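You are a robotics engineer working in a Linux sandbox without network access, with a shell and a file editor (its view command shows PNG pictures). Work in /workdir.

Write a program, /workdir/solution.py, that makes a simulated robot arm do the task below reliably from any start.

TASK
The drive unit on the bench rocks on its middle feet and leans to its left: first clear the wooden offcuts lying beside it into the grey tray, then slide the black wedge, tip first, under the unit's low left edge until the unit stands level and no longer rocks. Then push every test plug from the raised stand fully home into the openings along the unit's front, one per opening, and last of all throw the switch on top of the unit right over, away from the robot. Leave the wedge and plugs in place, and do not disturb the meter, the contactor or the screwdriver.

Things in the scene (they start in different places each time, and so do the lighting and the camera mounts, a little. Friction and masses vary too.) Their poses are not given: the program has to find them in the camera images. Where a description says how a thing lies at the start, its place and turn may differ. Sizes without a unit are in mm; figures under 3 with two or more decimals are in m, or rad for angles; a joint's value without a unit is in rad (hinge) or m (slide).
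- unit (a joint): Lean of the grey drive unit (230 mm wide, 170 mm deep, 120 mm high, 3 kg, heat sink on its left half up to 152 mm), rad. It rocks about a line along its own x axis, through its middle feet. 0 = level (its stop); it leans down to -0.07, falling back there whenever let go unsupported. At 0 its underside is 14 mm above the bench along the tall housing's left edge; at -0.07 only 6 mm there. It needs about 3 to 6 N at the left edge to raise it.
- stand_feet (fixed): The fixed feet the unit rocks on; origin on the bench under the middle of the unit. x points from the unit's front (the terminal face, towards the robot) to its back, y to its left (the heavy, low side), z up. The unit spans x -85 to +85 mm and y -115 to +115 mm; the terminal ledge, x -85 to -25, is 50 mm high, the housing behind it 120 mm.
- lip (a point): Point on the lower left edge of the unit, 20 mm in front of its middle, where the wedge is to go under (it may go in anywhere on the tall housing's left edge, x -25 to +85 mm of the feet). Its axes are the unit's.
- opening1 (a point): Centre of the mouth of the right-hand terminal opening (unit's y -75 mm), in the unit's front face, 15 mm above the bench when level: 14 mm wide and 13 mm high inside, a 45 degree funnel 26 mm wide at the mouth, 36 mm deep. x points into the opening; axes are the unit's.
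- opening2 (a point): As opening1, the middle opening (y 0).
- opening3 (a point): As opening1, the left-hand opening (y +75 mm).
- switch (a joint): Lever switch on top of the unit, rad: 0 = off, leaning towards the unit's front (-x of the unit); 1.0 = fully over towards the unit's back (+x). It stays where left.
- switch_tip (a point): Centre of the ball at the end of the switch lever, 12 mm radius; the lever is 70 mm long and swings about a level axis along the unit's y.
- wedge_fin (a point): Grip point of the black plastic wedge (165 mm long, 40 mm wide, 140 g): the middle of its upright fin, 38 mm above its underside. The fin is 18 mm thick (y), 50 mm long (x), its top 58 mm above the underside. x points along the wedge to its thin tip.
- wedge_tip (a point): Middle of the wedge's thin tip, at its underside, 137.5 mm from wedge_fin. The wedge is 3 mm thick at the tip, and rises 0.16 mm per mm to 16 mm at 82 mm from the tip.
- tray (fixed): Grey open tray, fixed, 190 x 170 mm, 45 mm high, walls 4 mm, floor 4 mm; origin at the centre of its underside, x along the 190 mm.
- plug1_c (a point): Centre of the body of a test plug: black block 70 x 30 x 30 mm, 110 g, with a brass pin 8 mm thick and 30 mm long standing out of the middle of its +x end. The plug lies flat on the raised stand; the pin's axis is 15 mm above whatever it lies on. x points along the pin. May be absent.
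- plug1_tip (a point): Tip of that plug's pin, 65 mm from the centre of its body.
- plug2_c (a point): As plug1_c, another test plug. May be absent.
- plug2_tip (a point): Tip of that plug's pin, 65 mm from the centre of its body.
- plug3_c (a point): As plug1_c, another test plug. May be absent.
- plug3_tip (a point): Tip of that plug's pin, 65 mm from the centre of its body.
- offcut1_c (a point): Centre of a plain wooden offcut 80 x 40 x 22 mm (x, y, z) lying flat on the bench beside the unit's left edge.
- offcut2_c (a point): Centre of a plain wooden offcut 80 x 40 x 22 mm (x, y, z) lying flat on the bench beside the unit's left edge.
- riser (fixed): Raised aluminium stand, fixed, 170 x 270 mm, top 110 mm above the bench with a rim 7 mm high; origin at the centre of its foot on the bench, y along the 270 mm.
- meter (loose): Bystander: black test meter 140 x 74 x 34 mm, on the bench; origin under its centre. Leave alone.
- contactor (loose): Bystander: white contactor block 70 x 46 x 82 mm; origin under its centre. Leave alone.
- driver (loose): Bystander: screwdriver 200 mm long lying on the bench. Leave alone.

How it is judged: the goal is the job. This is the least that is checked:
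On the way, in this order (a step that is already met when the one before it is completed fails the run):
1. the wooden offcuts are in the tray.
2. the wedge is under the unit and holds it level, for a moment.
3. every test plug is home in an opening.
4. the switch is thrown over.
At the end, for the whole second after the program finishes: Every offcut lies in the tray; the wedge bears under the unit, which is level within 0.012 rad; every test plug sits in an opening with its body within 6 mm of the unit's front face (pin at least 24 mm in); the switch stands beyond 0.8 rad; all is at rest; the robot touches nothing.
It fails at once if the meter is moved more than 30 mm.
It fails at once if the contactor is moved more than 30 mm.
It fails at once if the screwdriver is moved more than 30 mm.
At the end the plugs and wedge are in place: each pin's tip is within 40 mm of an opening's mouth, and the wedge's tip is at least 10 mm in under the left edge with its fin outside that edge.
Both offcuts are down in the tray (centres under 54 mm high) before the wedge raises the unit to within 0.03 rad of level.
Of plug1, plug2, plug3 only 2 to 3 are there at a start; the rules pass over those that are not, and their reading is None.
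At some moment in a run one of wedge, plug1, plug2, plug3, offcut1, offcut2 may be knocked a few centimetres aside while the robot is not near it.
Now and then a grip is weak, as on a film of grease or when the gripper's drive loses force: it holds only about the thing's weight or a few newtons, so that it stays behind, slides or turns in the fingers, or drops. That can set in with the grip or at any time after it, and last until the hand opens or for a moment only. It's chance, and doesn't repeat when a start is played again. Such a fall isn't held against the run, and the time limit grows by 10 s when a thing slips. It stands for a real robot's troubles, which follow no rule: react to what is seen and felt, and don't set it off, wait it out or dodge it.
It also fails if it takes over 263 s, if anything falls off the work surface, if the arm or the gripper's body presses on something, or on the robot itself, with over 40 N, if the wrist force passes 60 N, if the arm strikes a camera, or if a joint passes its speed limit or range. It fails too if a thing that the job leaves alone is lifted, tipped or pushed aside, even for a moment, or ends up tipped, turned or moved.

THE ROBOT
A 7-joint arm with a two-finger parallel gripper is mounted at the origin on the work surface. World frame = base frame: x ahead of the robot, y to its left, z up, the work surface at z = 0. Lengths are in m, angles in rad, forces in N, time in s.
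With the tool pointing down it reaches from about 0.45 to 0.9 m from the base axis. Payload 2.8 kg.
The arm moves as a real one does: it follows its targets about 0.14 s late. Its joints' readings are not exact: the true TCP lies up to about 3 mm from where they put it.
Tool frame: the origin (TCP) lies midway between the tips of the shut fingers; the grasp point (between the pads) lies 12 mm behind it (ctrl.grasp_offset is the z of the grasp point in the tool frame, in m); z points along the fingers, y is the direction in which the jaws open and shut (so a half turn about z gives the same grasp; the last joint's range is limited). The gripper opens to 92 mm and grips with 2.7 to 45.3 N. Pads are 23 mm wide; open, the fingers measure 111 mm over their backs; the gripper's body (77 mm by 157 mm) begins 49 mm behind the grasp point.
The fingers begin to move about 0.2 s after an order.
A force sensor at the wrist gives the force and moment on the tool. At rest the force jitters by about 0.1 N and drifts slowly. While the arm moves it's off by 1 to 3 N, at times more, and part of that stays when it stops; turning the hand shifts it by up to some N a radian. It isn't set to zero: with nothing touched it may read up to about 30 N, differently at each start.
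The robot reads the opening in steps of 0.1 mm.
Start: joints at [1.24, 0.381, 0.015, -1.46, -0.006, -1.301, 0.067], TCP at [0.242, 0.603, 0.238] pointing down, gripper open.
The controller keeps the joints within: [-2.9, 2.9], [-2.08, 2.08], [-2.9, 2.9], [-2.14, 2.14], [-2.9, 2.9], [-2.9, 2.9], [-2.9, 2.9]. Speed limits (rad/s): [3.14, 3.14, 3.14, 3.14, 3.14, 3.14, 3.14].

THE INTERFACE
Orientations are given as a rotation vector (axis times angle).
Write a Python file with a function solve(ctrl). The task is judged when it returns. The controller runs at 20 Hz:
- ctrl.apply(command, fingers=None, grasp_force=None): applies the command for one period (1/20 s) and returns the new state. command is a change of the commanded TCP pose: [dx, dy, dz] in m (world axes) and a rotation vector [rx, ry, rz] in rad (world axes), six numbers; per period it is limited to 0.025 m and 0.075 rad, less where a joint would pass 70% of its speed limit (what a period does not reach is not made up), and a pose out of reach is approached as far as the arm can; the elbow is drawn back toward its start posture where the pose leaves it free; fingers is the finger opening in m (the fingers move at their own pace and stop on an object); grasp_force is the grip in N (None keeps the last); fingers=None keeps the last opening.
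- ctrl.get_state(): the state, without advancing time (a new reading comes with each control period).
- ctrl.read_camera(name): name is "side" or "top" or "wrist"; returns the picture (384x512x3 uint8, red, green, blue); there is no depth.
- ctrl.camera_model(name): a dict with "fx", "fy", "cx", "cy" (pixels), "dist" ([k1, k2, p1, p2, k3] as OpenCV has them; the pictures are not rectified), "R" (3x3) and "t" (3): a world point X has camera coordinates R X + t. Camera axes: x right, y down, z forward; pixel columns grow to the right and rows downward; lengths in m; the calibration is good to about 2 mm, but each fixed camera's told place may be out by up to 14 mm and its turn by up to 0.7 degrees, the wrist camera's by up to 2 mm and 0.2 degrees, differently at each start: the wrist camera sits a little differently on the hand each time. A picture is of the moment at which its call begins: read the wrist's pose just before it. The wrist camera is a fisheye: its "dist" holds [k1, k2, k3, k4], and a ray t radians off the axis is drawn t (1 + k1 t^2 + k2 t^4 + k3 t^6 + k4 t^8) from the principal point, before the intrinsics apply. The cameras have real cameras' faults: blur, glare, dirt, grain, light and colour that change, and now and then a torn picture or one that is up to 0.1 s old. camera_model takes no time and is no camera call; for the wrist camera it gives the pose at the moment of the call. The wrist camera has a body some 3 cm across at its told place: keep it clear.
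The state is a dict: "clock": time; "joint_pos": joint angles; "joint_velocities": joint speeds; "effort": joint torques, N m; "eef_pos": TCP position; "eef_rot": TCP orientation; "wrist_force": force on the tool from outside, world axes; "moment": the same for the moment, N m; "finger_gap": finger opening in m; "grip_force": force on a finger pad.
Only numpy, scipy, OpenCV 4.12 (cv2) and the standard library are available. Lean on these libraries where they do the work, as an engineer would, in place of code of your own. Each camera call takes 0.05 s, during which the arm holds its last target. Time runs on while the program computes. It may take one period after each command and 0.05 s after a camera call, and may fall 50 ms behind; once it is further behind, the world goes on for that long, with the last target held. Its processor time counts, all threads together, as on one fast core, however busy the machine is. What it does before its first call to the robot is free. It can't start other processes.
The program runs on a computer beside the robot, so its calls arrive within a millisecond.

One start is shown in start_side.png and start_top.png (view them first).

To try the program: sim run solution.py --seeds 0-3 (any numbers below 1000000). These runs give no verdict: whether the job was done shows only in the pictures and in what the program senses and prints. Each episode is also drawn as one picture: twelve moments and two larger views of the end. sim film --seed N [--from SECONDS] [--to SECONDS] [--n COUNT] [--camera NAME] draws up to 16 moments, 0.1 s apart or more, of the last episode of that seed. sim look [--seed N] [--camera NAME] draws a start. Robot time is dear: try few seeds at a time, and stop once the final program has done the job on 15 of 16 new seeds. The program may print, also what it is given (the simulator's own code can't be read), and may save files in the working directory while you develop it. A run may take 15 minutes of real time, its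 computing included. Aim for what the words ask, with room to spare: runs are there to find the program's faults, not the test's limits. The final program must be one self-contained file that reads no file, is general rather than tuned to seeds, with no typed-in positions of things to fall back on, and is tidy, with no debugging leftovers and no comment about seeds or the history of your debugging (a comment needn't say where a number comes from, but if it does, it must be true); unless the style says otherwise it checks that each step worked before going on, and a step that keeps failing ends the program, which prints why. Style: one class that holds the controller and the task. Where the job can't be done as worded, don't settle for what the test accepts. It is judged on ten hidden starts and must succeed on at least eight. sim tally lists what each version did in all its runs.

View /workdir/start_side.png

View /workdir/start_top.png

```bash
cd /workdir; ls -la; sim --help; sim run --help; sim look --help; sim film --help; nproc; python3 -c "import cv2,scipy,numpy;print(cv2.__version__,scipy.__version__,numpy.__version__)"
```

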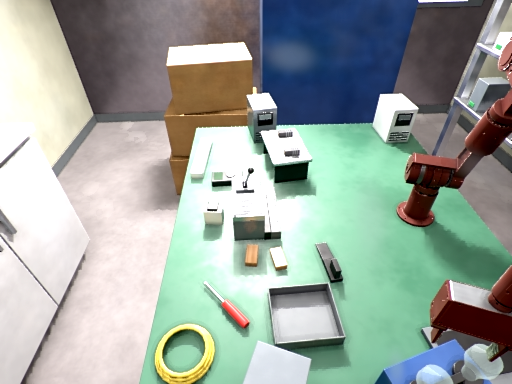

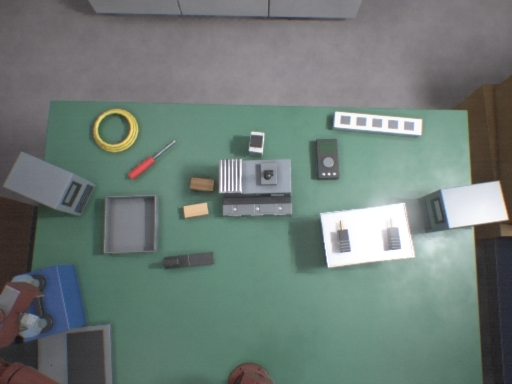

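```text
total 448
drwxr-xr-x  3 agent agent   4096 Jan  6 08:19 .
drwxr-xr-x 23 root  root    4096 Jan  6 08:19 ..
drwxr-xr-x  2 agent agent   4096 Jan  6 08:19 pics
-rw-r--r--  1 agent agent 232176 Jan  1  1970 start_side.png
-rw-r--r--  1 agent agent 212812 Jan  1  1970 start_top.png
usage: sim [-h] {run,look,film,tally} ...

positional arguments:
  {run,look,film,tally}

options:
  -h, --help            show this help message and exit
usage: sim run [-h] [--seeds SEEDS] [--film] program

positional arguments:
  program

options:
  -h, --help     show this help message and exit
  --seeds SEEDS
  --film
usage: sim look [-h] [--seed SEED] [--camera CAMERA]

options:
  -h, --help       show this help message and exit
  --seed SEED
  --camera CAMERA
usage: sim film [-h] [--seed SEED] [--from START] [--to STOP] [--n N]
                [--camera CAMERA]

options:
  -h, --help       show this help message and exit
  --seed SEED
  --from START
  --to STOP
  --n N
  --camera CAMERA
4
4.12.0 1.16.1 2.3.5
```

```bash
cd /workdir; for s in 0 1 2 3 4 5; do sim look --seed $s --camera top; done; sim look --seed 0 --camera wrist; sim look --seed 1; ls pics; sim tally
```

```text
picture: /workdir/pics/look_1.png
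picture: /workdir/pics/look_2.png
picture: /workdir/pics/look_3.png
picture: /workdir/pics/look_4.png
picture: /workdir/pics/look_5.png
picture: /workdir/pics/look_6.png
picture: /workdir/pics/look_7.png
picture: /workdir/pics/look_8.png
look_1.png
look_2.png
look_3.png
look_4.png
look_5.png
look_6.png
look_7.png
look_8.png
no runs yet
```

```bash
cd /workdir; python3 -c "
import cv2,numpy as np
im=[cv2.imread(f'pics/look_{i}.png') for i in range(1,9)]
print([i.shape for i in im])
cv2.imwrite('m.png',np.vstack([np.hstack(im[0:3]),np.hstack(im[3:6])]))
"
```

View /workdir/m.png

View /workdir/pics/look_7.png

View /workdir/pics/look_8.png

```text
[(384, 512, 3), (384, 512, 3), (384, 512, 3), (384, 512, 3), (384, 512, 3), (384, 512, 3), (384, 512, 3), (384, 512, 3)]
```

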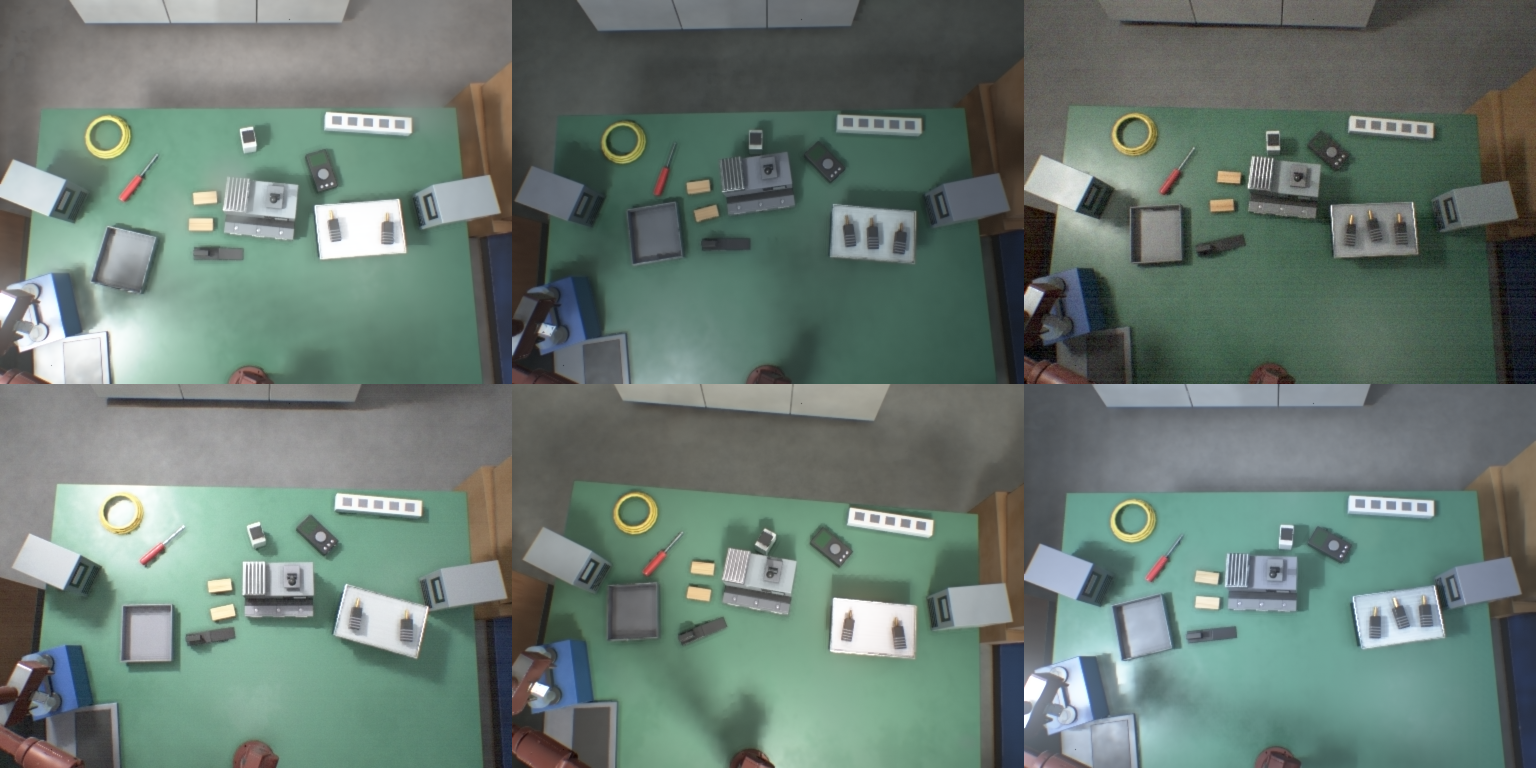

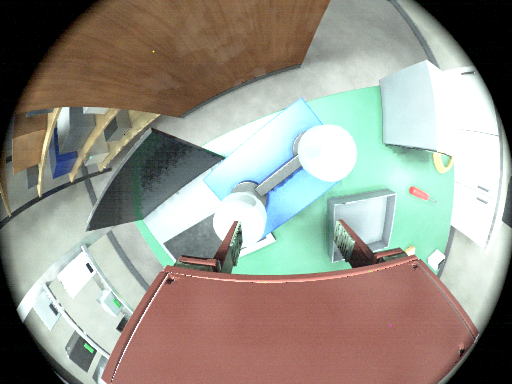

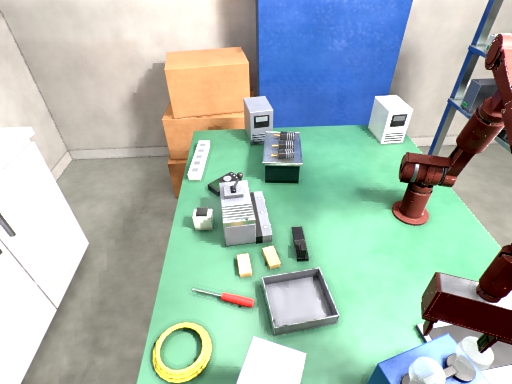

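```bash
cd /workdir; mkdir -p dev data; cat > dev/p0.py <<'E'
import numpy as np, pickle
from scipy.spatial.transform import Rotation as Ro
def solve(ctrl):
    np.set_printoptions(precision=4,suppress=True)
    s=ctrl.get_state(); print(s, ctrl.grasp_offset)
    Rt=Ro.from_rotvec(s['eef_rot']).as_matrix(); print(Rt)
    for n in ('top','side','wrist'):
        m=ctrl.camera_model(n); print(n,m)
        R=np.array(m['R']);c=-R.T@np.array(m['t']);print('pos',c)
    print('in tool',Rt.T@(c-s['eef_pos']),'\n',Rt.T@R.T)
    print([a for a in dir(ctrl) if not a.startswith('_')])
E
sim run dev/p0.py --seeds 0
```

```text
seed 0: ran (1.3 s)
  peaks (forces smoothed over 0.04 s; joint_speed as a share of its limit): {'wrist_N': 0.01, 'joint_speed': 0.0}
  printed:
    {'clock': 0.0, 'joint_pos': array([ 1.2391,  0.3809,  0.0177, -1.46  , -0.0058, -1.3008,  0.0681]), 'joint_velocities': array([-0.0017, -0.0009, -0.0012,  0.0002,  0.0008,  0.0025,  0.0002]), 'effort': array([ -0.0057, -24.9807,  -1.0637,  12.0527,  -0.8271,  -0.2555,
             0.0135]), 'eef_pos': array([0.2417, 0.6035, 0.2383]), 'eef_rot': array([-2.602 , -1.7592,  0.001 ]), 'wrist_force': array([ 2.1833,  4.1748, -6.9914]), 'moment': array([ 0.0972, -0.1291, -0.0481]), 'grip_force': 0.0, 'finger_gap': 0.09159199999999999} -0.0115
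    [[ 0.3726  0.928  -0.0009]
     [ 0.928  -0.3726  0.0002]
     [-0.0001 -0.0009 -1.    ]]
    top {'fx': 431.68000000000006, 'fy': 431.68000000000006, 'cx': 255.5, 'cy': 191.5, 'dist': array([0., 0., 0., 0., 0.]), 'R': array([[-0.013 , -0.9999,  0.0005],
           [-0.9822,  0.0127, -0.1872],
           [ 0.1872, -0.0029, -0.9823]]), 't': array([-0.0144,  0.6368,  1.3833])}
    pos [ 0.3663 -0.0185  1.4781]
    side {'fx': 313.44800000000004, 'fy': 313.03200000000004, 'cx': 255.484, 'cy': 190.44400000000002, 'dist': array([-0.0513,  0.063 , -0.0003,  0.0013, -0.0217]), 'R': array([[-0.9997,  0.0077,  0.0219],
           [-0.012 ,  0.6345, -0.7729],
           [-0.0199, -0.7729, -0.6342]]), 't': array([0.6146, 0.1218, 1.2243])}
    pos [0.6403 0.8642 0.8571]
    wrist {'fx': 171.12800000000001, 'fy': 171.41600000000003, 'cx': 270.308, 'cy': 194.82, 'dist': array([-0.0184, -0.0068,  0.0014, -0.0001]), 'R': array([[ 0.9286, -0.3712, -0.0007],
           [-0.3529, -0.8835,  0.3081],
           [-0.115 , -0.2858, -0.9513]]), 't': array([0.018 , 0.5796, 0.5886])}
    pos [0.2555 0.6869 0.3814]
    in tool [ 0.0826 -0.0184 -0.143 ] 
     [[ 0.0015 -0.9514 -0.308 ]
     [ 1.      0.0014  0.0007]
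     [-0.0002 -0.308   0.9514]]
    ['MotionError', 'apply', 'camera_model', 'get_state', 'grasp_offset', 'read_camera']
1 run
```

```bash
cd /workdir; cat > dev/p1.py <<'E'
import numpy as np, pickle, time, os
from scipy.spatial.transform import Rotation as Ro
def tool(yaw,tilt=0):
    return Ro.from_euler('z',yaw)*Ro.from_euler('y',-tilt)*Ro.from_euler('x',np.pi)
def solve(ctrl):
    np.set_printoptions(precision=4,suppress=True)
    s=ctrl.get_state(); P=[s['eef_pos'].copy(),Ro.from_rotvec(s['eef_rot'])]
    D=[];L=[]
    def snap(n,tag):
        s=ctrl.get_state(); m=ctrl.camera_model(n); D.append((tag,n,s,m,ctrl.read_camera(n)))
    def go(p,R,v=0.3,w=1.0):
        p=np.array(p);d=p-P[0];r=(R*P[1].inv()).as_rotvec()
        n=int(max(np.linalg.norm(d)/v,np.linalg.norm(r)/w,0.3)*1.5*20)+1
        u=np.linspace(0,1,n+1);u=u*u*(3-2*u)
        for du in np.diff(u): L.append(ctrl.apply(np.r_[d*du,r*du]))
        P[:]=p,R
        for i in range(10): s=ctrl.apply(np.zeros(6));L.append(s)
        print(round(s['clock'],1),(s['eef_pos']-p)*1000,(Ro.from_rotvec(s['eef_rot'])*R.inv()).as_rotvec(),s['joint_pos'].round(2),s['wrist_force'].round(1))
    for i in range(4): snap('top','start')
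    for i in range(2): snap('side','start')
    go(P[0]+[0,0,.07],P[1])
    h=np.pi/2
    for tag,p,R in [('tray',[.52,.30,.22],tool(h)),('left',[.58,.17,.19],tool(h)),('wedge',[.47,.17,.12],tool(h)),('left2',[.62,.24,.10],tool(h)),('up',[.58,.17,.24],tool(h)),('unit',[.55,-.03,.24],tool(0)),('front0',[.44,-.03,.2],tool(0,.4)),('front',[.44,-.03,.08],tool(0,.4)),('u',[.46,-.1,.22],tool(0,.2)),('stand',[.50,-.36,.22],tool(0,.2)),('stand2',[.48,-.36,.17],tool(0,.35))]:
        go(p,R); snap('wrist',tag);snap('wrist',tag);snap('top',tag)
    k=len(os.listdir('data'))
    pickle.dump((D,L),open(f'data/a{k}.pkl','wb'))
E
sim run dev/p1.py --seeds 0; ls data pics
```

```text
seed 0: ran (21.4 s)
  peaks (forces smoothed over 0.04 s; joint_speed as a share of its limit): {'wrist_N': 1.31, 'joint_speed': 0.67}
  printed:
    1.3 [ 0.461  -0.4592  0.1712] [-0.0004 -0.001   0.0001] [ 1.23  0.35  0.02 -1.35 -0.01 -1.44  0.07] [ 2.2  4.2 -7.1]
    4.0 [0.4428 0.1163 0.1661] [ 0.0004 -0.0007  0.0011] [ 0.67  0.32 -0.1  -1.6   0.03 -1.23 -1.01] [ 1.4  4.3 -7.1]
    5.3 [ 0.352   0.3071 -0.2799] [0.0001 0.0002 0.0012] [ 0.45  0.35 -0.12 -1.62  0.04 -1.18 -1.25] [ 1.5  4.4 -6.8]
    6.7 [0.3175 0.2295 0.1429] [-0.0001 -0.0006  0.0009] [ 0.53  0.22 -0.12 -1.95  0.03 -0.97 -1.17] [ 1.6  4.3 -6.9]
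    8.2 [ 0.6386 -0.5781  0.3588] [ 0.0004 -0.0018 -0.0005] [ 0.45  0.53 -0.03 -1.56  0.02 -1.06 -1.15] [ 1.4  4.3 -7. ]
    9.7 [ 0.1379 -0.8204 -0.4212] [-0.0003  0.0008 -0.0002] [ 0.39  0.3  -0.05 -1.57  0.02 -1.27 -1.23] [ 1.5  4.2 -7.1]
    12.8 [ 0.4866 -0.2762  0.1848] [-0.0008 -0.0001 -0.0004] [ 0.22  0.23 -0.23 -1.67  0.05 -1.25 -0.02] [ 3.6  2.9 -6.8]
    14.1 [13.12    0.2414  7.9249] [-0.0039  0.0471 -0.0018] [ 0.72 -0.15 -0.59 -2.13 -0.18 -0.79  0.22] [ 3.5  3.  -6.3]
    15.3 [14.6147  2.1963 42.0794] [0.0025 0.0639 0.0032] [ 1.19  0.3  -1.21 -2.14  0.49 -0.6  -0.32] [ 3.6  2.7 -6.3]
    16.8 [15.504   2.0937 43.1381] [0.0026 0.0623 0.0015] [ 0.9   0.21 -1.1  -1.78  0.24 -1.14 -0.27] [ 3.7  2.9 -6.8]
    18.8 [15.91    1.8145 43.1265] [0.0013 0.0623 0.003 ] [-0.16  0.39 -0.55 -1.48  0.31 -1.23 -0.76] [ 3.6  3.  -6.8]
    19.9 [15.6418  2.9555 42.3234] [0.0028 0.063  0.0031] [-0.32  0.28 -0.38 -1.69  0.35 -0.98 -0.85] [ 3.6  2.7 -6.3]
seed 0 drawn, picture: /workdir/pics/film_2_0.png
1 run
data:
a0.pkl

pics:
film_2_0.png
look_1.png
look_2.png
look_3.png
look_4.png
look_5.png
look_6.png
look_7.png
look_8.png
```

```bash
cd /workdir; cat > dev/sheet.py <<'E'
import pickle,sys,cv2,numpy as np
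D,L=pickle.load(open(sys.argv[1],'rb'))
seen=set();ims=[]
for tag,n,s,m,im in D:
    if n=='wrist' and tag not in seen:
        seen.add(tag);im=im[:,:,::-1].copy();cv2.putText(im,tag,(5,15),0,.5,(0,255,255));ims.append(im)
while len(ims)%3: ims.append(ims[0]*0)
cv2.imwrite('m.png',np.vstack([np.hstack(ims[i:i+3]) for i in range(0,len(ims),3)]))
E
python3 dev/sheet.py data/a0.pkl
```

View /workdir/m.png

View /workdir/pics/film_2_0.png

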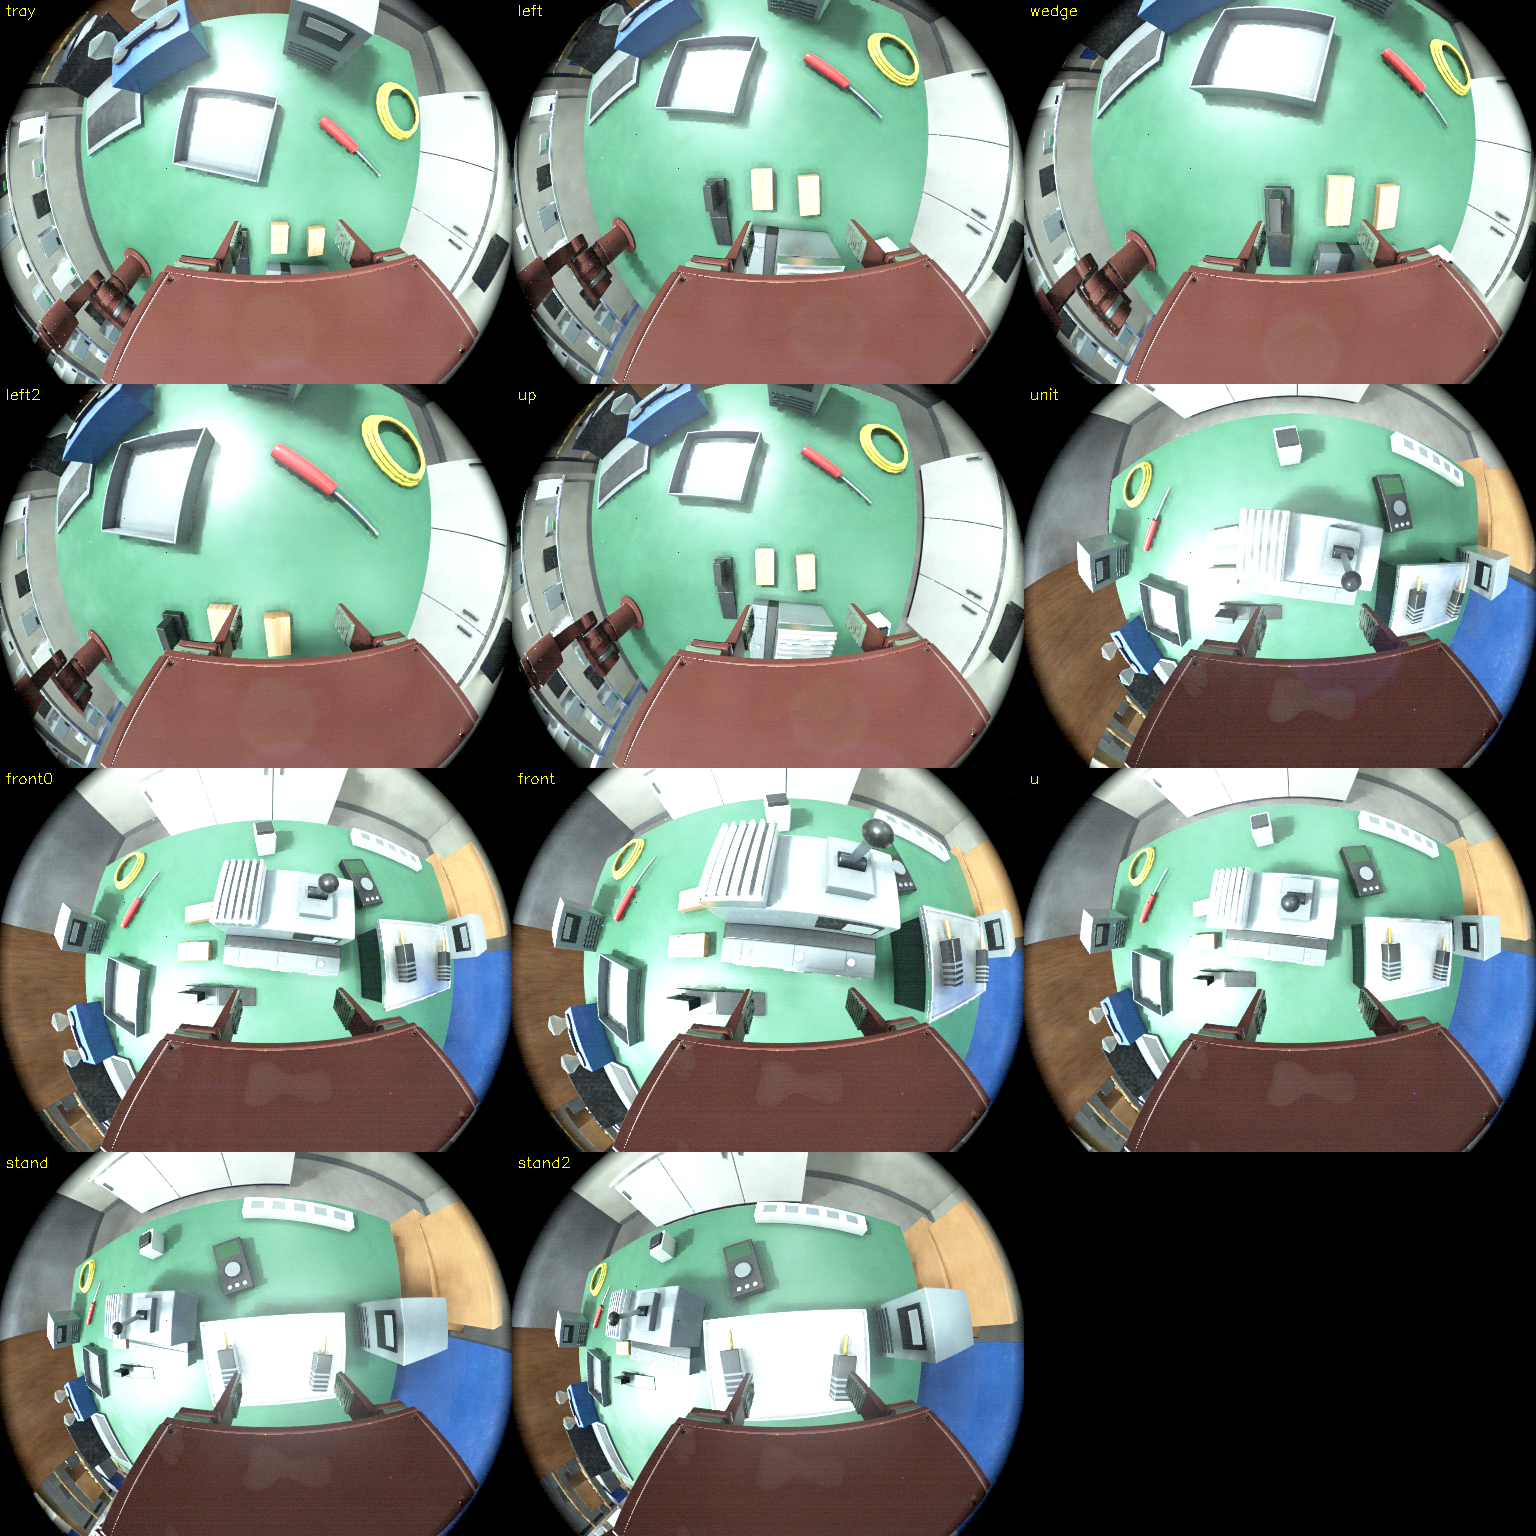

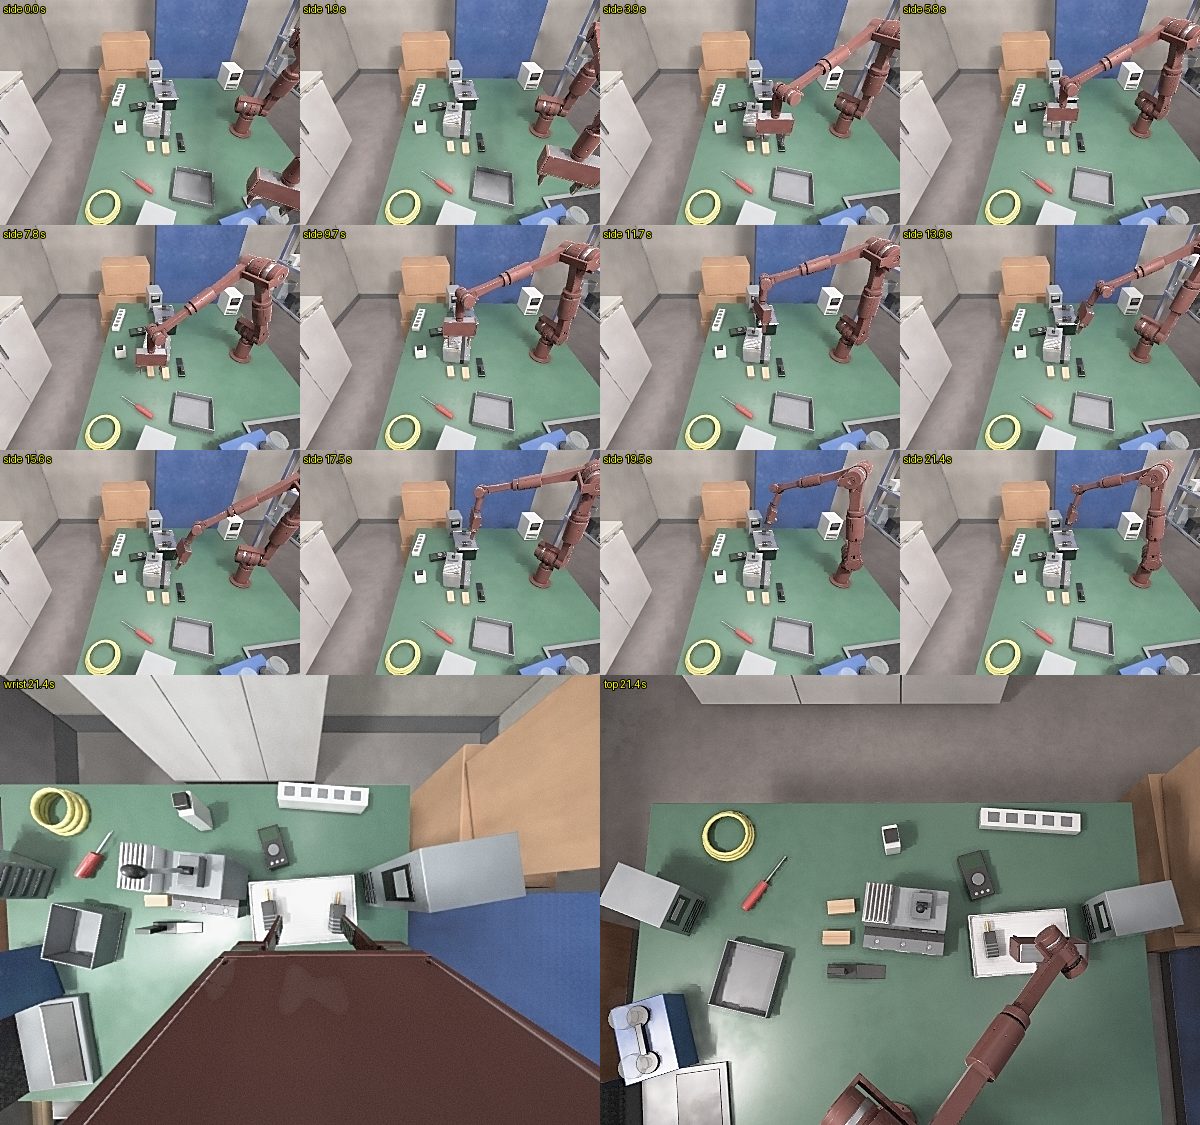

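```bash
cd /workdir; cat > dev/kin.py <<'E'
import pickle,numpy as np
from scipy.spatial.transform import Rotation as Ro
from scipy.optimize import least_squares
import itertools
D,L=pickle.load(open('data/a0.pkl','rb'))
L=L[::3]
Q=np.array([s['joint_pos'] for s in L]);P=np.array([s['eef_pos'] for s in L]);R=Ro.from_rotvec([s['eef_rot'] for s in L])
best=[]
for sg in itertools.product([1,-1],repeat=6):
    sg=(1,)+sg
    r=Ro.identity(len(Q));Rs=[]
    for i,a in enumerate('zyzyzyz'):
        r=r*Ro.from_euler(a,sg[i]*Q[:,i]);Rs.append(r)
    d=r.inv()*R
    best.append(((d*d[0].inv()).magnitude().max(),sg,Rs,d[0].as_rotvec()))
e,sg,Rs,d=min(best,key=lambda b:b[0]);print(e,sg,d)
A=np.concatenate([np.tile(np.eye(3),(len(Q),1,1))]+[Rs[i].as_matrix() for i in (2,4,6)],2).reshape(-1,12)
x=np.linalg.lstsq(A,P.ravel(),rcond=None)[0];print(x.reshape(-1,3).round(4),np.abs(A@x-P.ravel()).max())
E
python3 dev/kin.py
cat > dev/geo.py <<'E'
import numpy as np,cv2
def proj(m,X,fish):
    c=np.asarray(X)@np.asarray(m['R']).T+m['t'];k=m['dist']
    if fish:
        r=np.hypot(c[...,0],c[...,1])+1e-9;t=np.arctan2(r,c[...,2]);t2=t*t
        s=t*(1+t2*(k[0]+t2*(k[1]+t2*(k[2]+t2*k[3]))))/r;x,y=c[...,0]*s,c[...,1]*s
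    else:
        a,b=c[...,0]/c[...,2],c[...,1]/c[...,2];r=a*a+b*b;s=1+r*(k[0]+r*(k[1]+r*k[4]))
        x=a*s+2*k[2]*a*b+k[3]*(r+2*a*a);y=b*s+k[2]*(r+2*b*b)+2*k[3]*a*b
    return np.stack([m['fx']*x+m['cx'],m['fy']*y+m['cy']],-1)
E
python3 - <<'E'
import pickle,cv2,numpy as np
D,L=pickle.load(open('/workdir/data/a0.pkl','rb'))
g=lambda t,n:np.mean([d[4] for d in D if d[0]==t and d[1]==n],0).astype(np.uint8)[:,:,::-1]
a=cv2.resize(g('front','wrist')[30:230,160:420],None,fx=3.5,fy=3.5,interpolation=cv2.INTER_CUBIC)
b=cv2.resize(g('start','top')[130:330,160:420],None,fx=3.5,fy=3.5,interpolation=cv2.INTER_CUBIC)
c=cv2.resize(g('wedge','wrist')[130:330,160:420],None,fx=3.5,fy=3.5,interpolation=cv2.INTER_CUBIC)
d=cv2.resize(g('stand2','wrist')[100:300,160:420],None,fx=3.5,fy=3.5,interpolation=cv2.INTER_CUBIC)
cv2.imwrite('/workdir/m.png',np.vstack([np.hstack([a,b]),np.hstack([c,d])]))
E
```

View /workdir/m.png

```text
1.3191905430697537e-15 (1, 1, 1, -1, 1, -1, 1) [-2.84751764e-16 -1.25515580e-16 -3.14159265e+00]
[[-0.014   0.0172  0.1622]
 [-0.0084 -0.0286  0.4737]
 [ 0.0125 -0.0265  0.4843]
 [-0.0023 -0.0154  0.2211]] 0.03212749014151184
```

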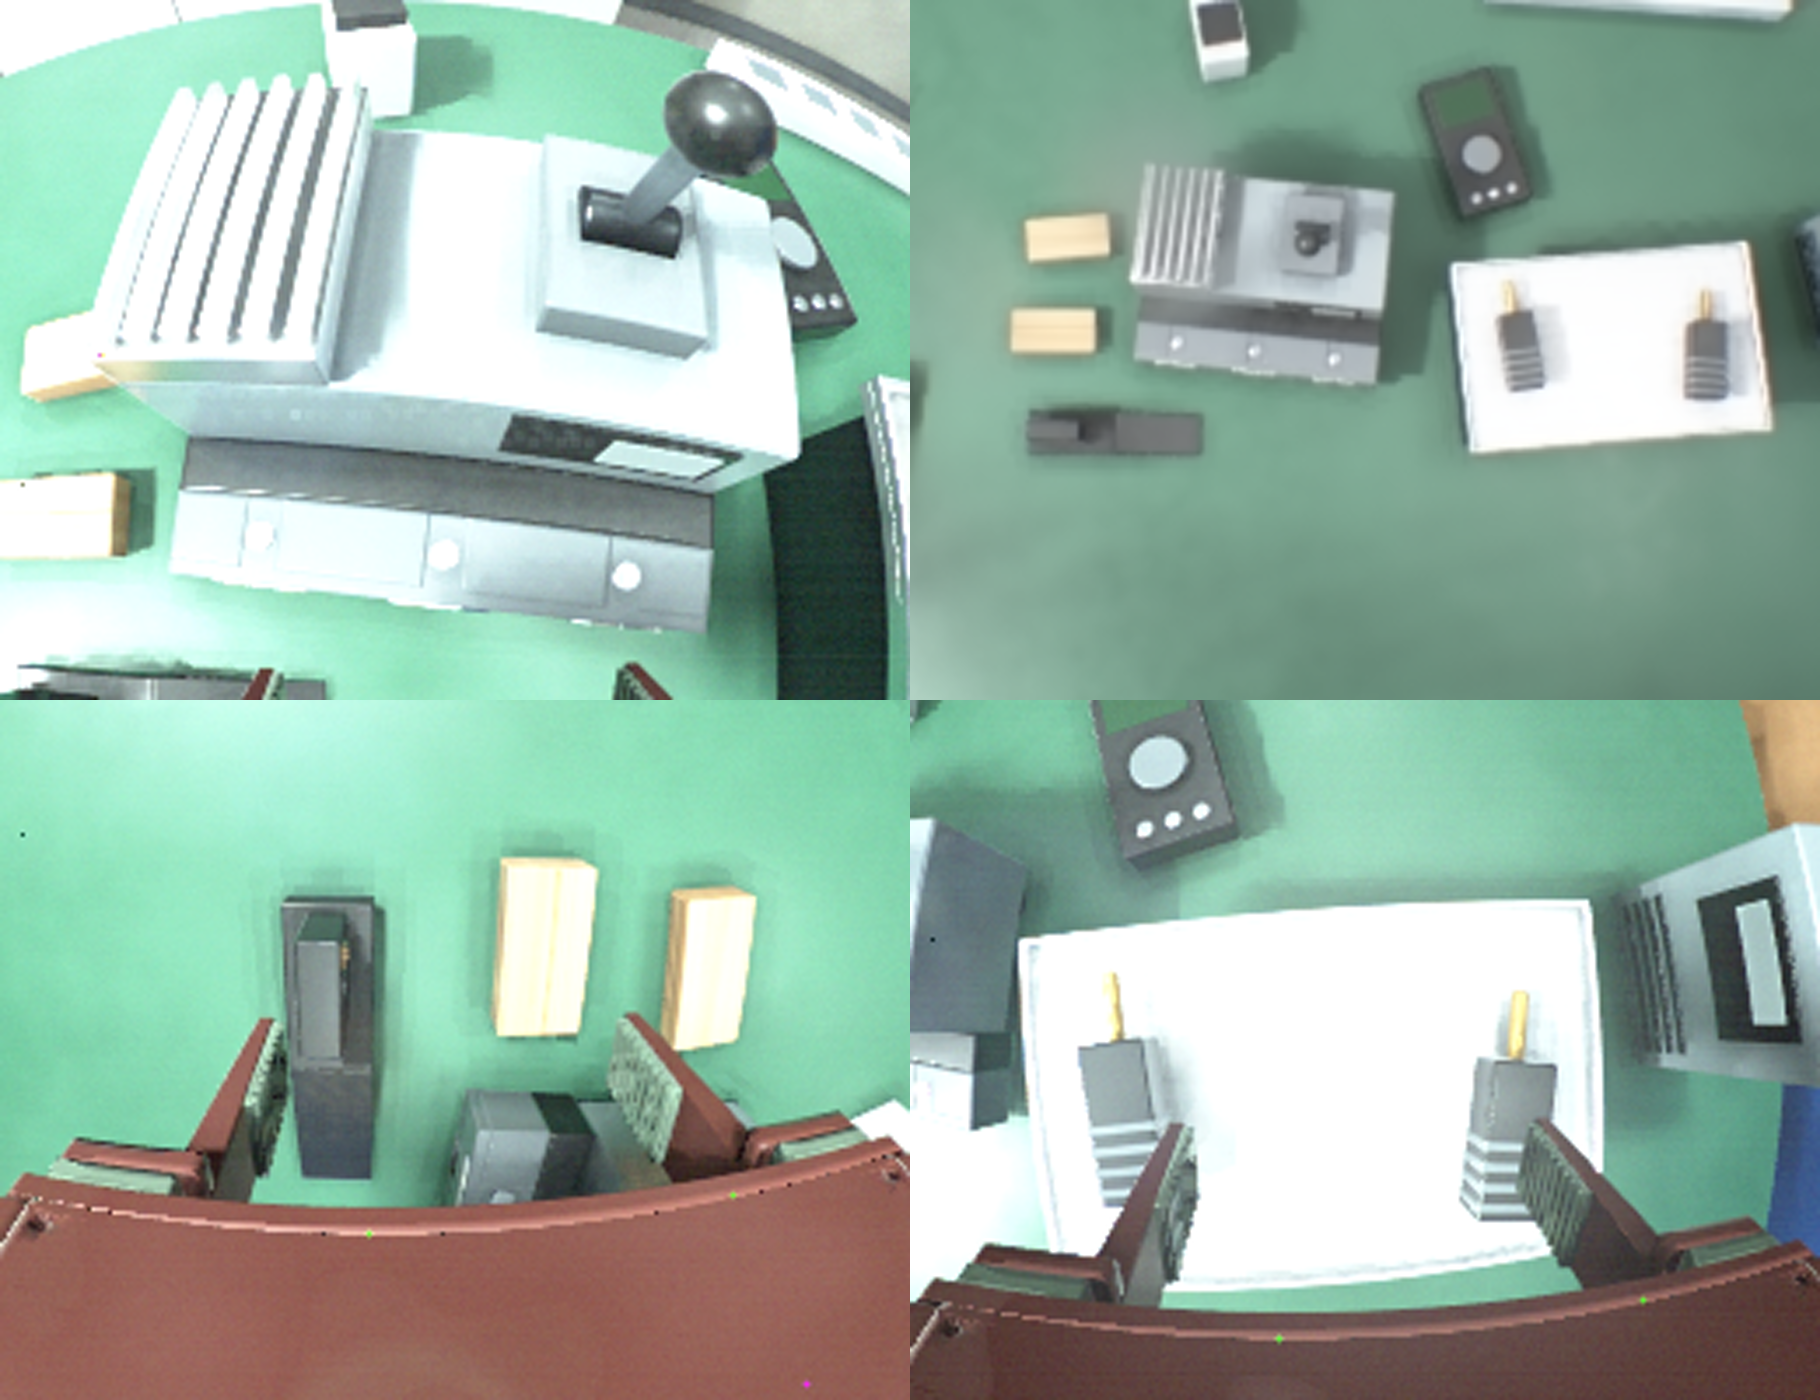

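```bash
cd /workdir; cat >> dev/kin.py <<'E'
A=np.concatenate([np.tile(np.eye(3)[:,2:],(len(Q),1,1))]+[Rs[i].as_matrix()[:,:,[0,1]] for i in (0,2,4)]+[Rs[i].as_matrix()[:,:,2:] for i in (2,4,6)]+[Rs[i].as_matrix()[:,:,:1] for i in (1,3,5)],2);A=A.reshape(-1,A.shape[2])
x=np.linalg.lstsq(A,P.ravel(),rcond=None)[0];print(x.round(4),np.abs(A@x-P.ravel()).max())
A=np.concatenate([np.tile(np.eye(3),(len(Q),1,1))]+[r.as_matrix() for r in Rs],2).reshape(-1,24)
x=np.linalg.lstsq(A,P.ravel(),rcond=1e-8)[0];print(x.reshape(-1,3).round(4),np.abs(A@x-P.ravel()).max())
E
python3 dev/kin.py
cat > dev/o.py <<'E'
import pickle,cv2,numpy as np
from geo import *
D,L=pickle.load(open('/workdir/data/a0.pkl','rb'))
def o(t,n,z,x0=.75,y0=.2,w=.4,h=.3,res=.0005):
    d=[d for d in D if d[0]==t and d[1]==n];im=np.mean([a[4] for a in d],0).astype(np.uint8)[:,:,::-1]
    X,Y=np.meshgrid(x0-np.arange(0,h,res),y0-np.arange(0,w,res),indexing='ij')
    uv=proj(d[0][3],np.stack([X,Y,X*0+z],-1),n=='wrist').astype(np.float32)
    r=cv2.remap(im,uv,None,cv2.INTER_CUBIC)
    for k in range(0,800,100): r[k:k+1,::4]=(0,0,255);r[::4,k:k+1]=(0,0,255)
    return r
cv2.imwrite('/workdir/m.png',np.vstack([np.hstack([o('front','wrist',.05),o('front','wrist',.12)]),np.hstack([o('start','top',.05),o('wedge','wrist',.016,.7,.35)])]))
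E
cd dev; python3 o.py
```

View /workdir/m.png

```text
1.3191905430697537e-15 (1, 1, 1, -1, 1, -1, 1) [-2.84751764e-16 -1.25515580e-16 -3.14159265e+00]
[[-0.014   0.0172  0.1622]
 [-0.0084 -0.0286  0.4737]
 [ 0.0125 -0.0265  0.4843]
 [-0.0023 -0.0154  0.2211]] 0.03212749014151184
[ 0.2105  0.      0.0671 -0.     -0.0679 -0.     -0.04    0.4877  0.4838
  0.2954 -0.     -0.     -0.    ] 1.2212453270876722e-15
[[-0.     -0.      0.1053]
 [ 0.      0.0335  0.1053]
 [-0.      0.0335  0.2438]
 [ 0.     -0.0339  0.2438]
 [ 0.     -0.0339  0.2419]
 [ 0.     -0.02    0.2419]
 [-0.     -0.02    0.1477]
 [ 0.      0.      0.1477]] 8.881784197001252e-16
```

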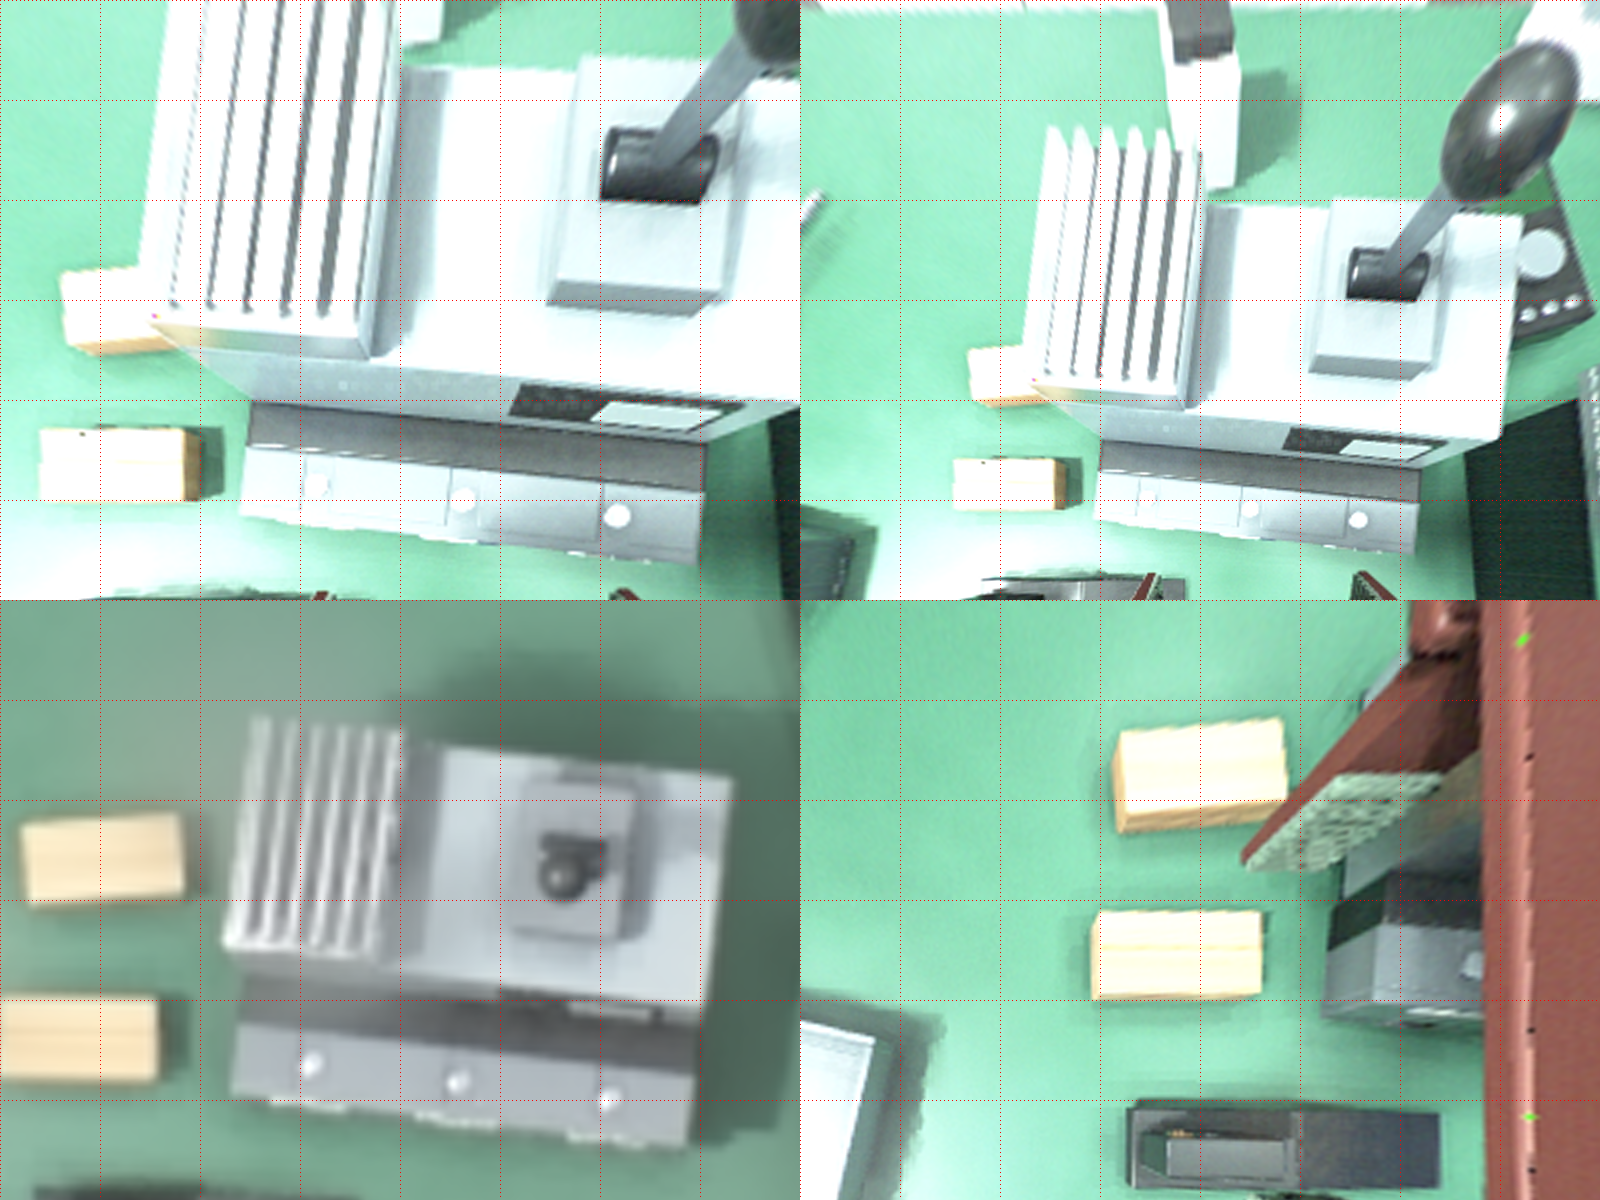

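```bash
cd /workdir; cat > dev/p2.py <<'E'
import numpy as np, pickle, os
def solve(ctrl):
    D=[]
    for n in ['top']*5+['side']*2:
        s=ctrl.get_state(); m=ctrl.camera_model(n); D.append(('start',n,s,m,ctrl.read_camera(n)))
    pickle.dump((D,[]),open('data/s%d.pkl'%(int(s['wrist_force'][0]*1e4)%100000),'wb'))
E
sim run dev/p2.py --seeds 1-20 | grep -c ran
cat > dev/p3.py <<'E'
import numpy as np, pickle, time, os
from scipy.spatial.transform import Rotation as Ro
def tool(yaw,tilt=0):
    return Ro.from_euler('z',yaw)*Ro.from_euler('y',-tilt)*Ro.from_euler('x',np.pi)
def solve(ctrl):
    np.set_printoptions(precision=4,suppress=True)
    s=ctrl.get_state(); P=[s['eef_pos'].copy(),Ro.from_rotvec(s['eef_rot'])]
    D=[];L=[]
    def snap(n,tag):
        s=ctrl.get_state(); m=ctrl.camera_model(n); D.append((tag,n,s,m,ctrl.read_camera(n)))
    def go(p,R,v=0.3,w=1.0):
        p=np.array(p);d=p-P[0];r=(R*P[1].inv()).as_rotvec()
        n=int(max(np.linalg.norm(d)/v,np.linalg.norm(r)/w,0.3)*1.5*20)+1
        u=np.linspace(0,1,n+1);u=u*u*(3-2*u)
        for du in np.diff(u): L.append(ctrl.apply(np.r_[d*du,r*du]))
        for i in range(8): s=ctrl.apply(np.zeros(6));L.append(s)
        P[:]=s['eef_pos'].copy(),Ro.from_rotvec(s['eef_rot'])
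        print(round(s['clock'],1),p,((s['eef_pos']-p)*1000).round(1),(Ro.from_rotvec(s['eef_rot'])*R.inv()).as_rotvec(),s['joint_pos'].round(2),s['wrist_force'].round(1))
    go(P[0]+[0,0,.07],P[1])
    go([.45,.1,.25],tool(0));go([.42,-.03,.25],tool(0));snap('wrist','a')
    for z in (.2,.15,.1,.06): go([.41,-.03,z],tool(0),v=.08);snap('wrist',str(z))
    for x in (.41,.40,.39): go([x,-.03,.03],tool(0),v=.05);snap('wrist',str(x))
    go([.39,-.03,.03],tool(0,-.15),w=.3);snap('wrist','t');snap('top','t')
    go([.38,-.03,.03],tool(0,-.3),w=.3);snap('wrist','t2');snap('top','t2')
    pickle.dump((D,L),open(f'data/b0.pkl','wb'))
E
sim run dev/p3.py --seeds 0; python3 dev/sheet.py data/b0.pkl
```

View /workdir/m.png

```text
20
seed 0: ran (17.9 s)
  peaks (forces smoothed over 0.04 s; joint_speed as a share of its limit): {'wrist_N': 1.6, 'joint_speed': 0.17}
  printed:
    0.9 [0.2417 0.6035 0.3083] [ 0.4 -0.5  0.1] [-0.0004 -0.0008  0.0001] [ 1.23  0.35  0.02 -1.35 -0.01 -1.44  0.07] [ 2.   4.3 -7.1]
    4.0 [0.45 0.1  0.25] [ 0.8  2.8 -0. ] [ 0.0003 -0.0007  0.0047] [ 0.66  0.05 -0.35 -1.84  0.02 -1.25  0.3 ] [ 3.6  2.8 -7.1]
    5.2 [ 0.42 -0.03  0.25] [-1.  -3.4  0.1] [-0.0003  0.0017 -0.0061] [ 0.46 -0.03 -0.42 -1.92 -0.01 -1.25  0.05] [ 3.3  2.7 -7.2]
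    6.6 [ 0.41 -0.03  0.2 ] [0.5 0.7 0. ] [-0.     -0.0014  0.0012] [ 0.44 -0.01 -0.4  -2.01 -0.   -1.14  0.04] [ 3.7  2.8 -6.9]
    8.0 [ 0.41 -0.03  0.15] [-0.  -0.4  0. ] [ 0.0001 -0.0002 -0.0008] [ 0.44  0.05 -0.41 -2.07  0.03 -1.02  0.01] [ 3.7  2.9 -6.9]
    9.4 [ 0.41 -0.03  0.1 ] [0.  0.4 0. ] [-0.     0.     0.001] [ 0.46  0.14 -0.45 -2.12  0.08 -0.9  -0.04] [ 3.6  2.7 -6.9]
    10.7 [ 0.41 -0.03  0.06] [-0. -0.  0.] [ 0.  0. -0.] [ 0.56  0.26 -0.57 -2.13  0.19 -0.8  -0.13] [ 3.7  2.9 -6.8]
    12.1 [ 0.41 -0.03  0.03] [-0. -0. -0.] [-0.      0.0001 -0.0001] [ 0.62  0.36 -0.65 -2.13  0.32 -0.74 -0.25] [ 3.7  2.8 -6.9]
    13.0 [ 0.4  -0.03  0.03] [-0.5  0.8 -0.1] [0.0006 0.0019 0.0015] [ 0.74  0.41 -0.8  -2.13  0.43 -0.76 -0.33] [ 3.8  2.7 -6.9]
    13.9 [ 0.39 -0.03  0.03] [ 0.1 -0.3  0. ] [ 0.0001 -0.0005 -0.0009] [ 0.86  0.49 -0.95 -2.13  0.57 -0.79 -0.45] [ 3.6  2.9 -6.9]
    15.2 [ 0.39 -0.03  0.03] [ 0.3 -1.5 -0. ] [-0.0008 -0.0014 -0.0032] [ 0.78  0.58 -0.91 -2.04  0.54 -0.96 -0.44] [ 3.5  2.7 -7.2]
    16.5 [ 0.38 -0.03  0.03] [-0.1  0.3 -0.4] [-0.0005  0.0013  0.0012] [ 0.73  0.64 -0.87 -1.98  0.5  -1.1  -0.42] [ 3.6  2.8 -7.5]
seed 0 drawn, picture: /workdir/pics/film_23_0.png
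1 run
```

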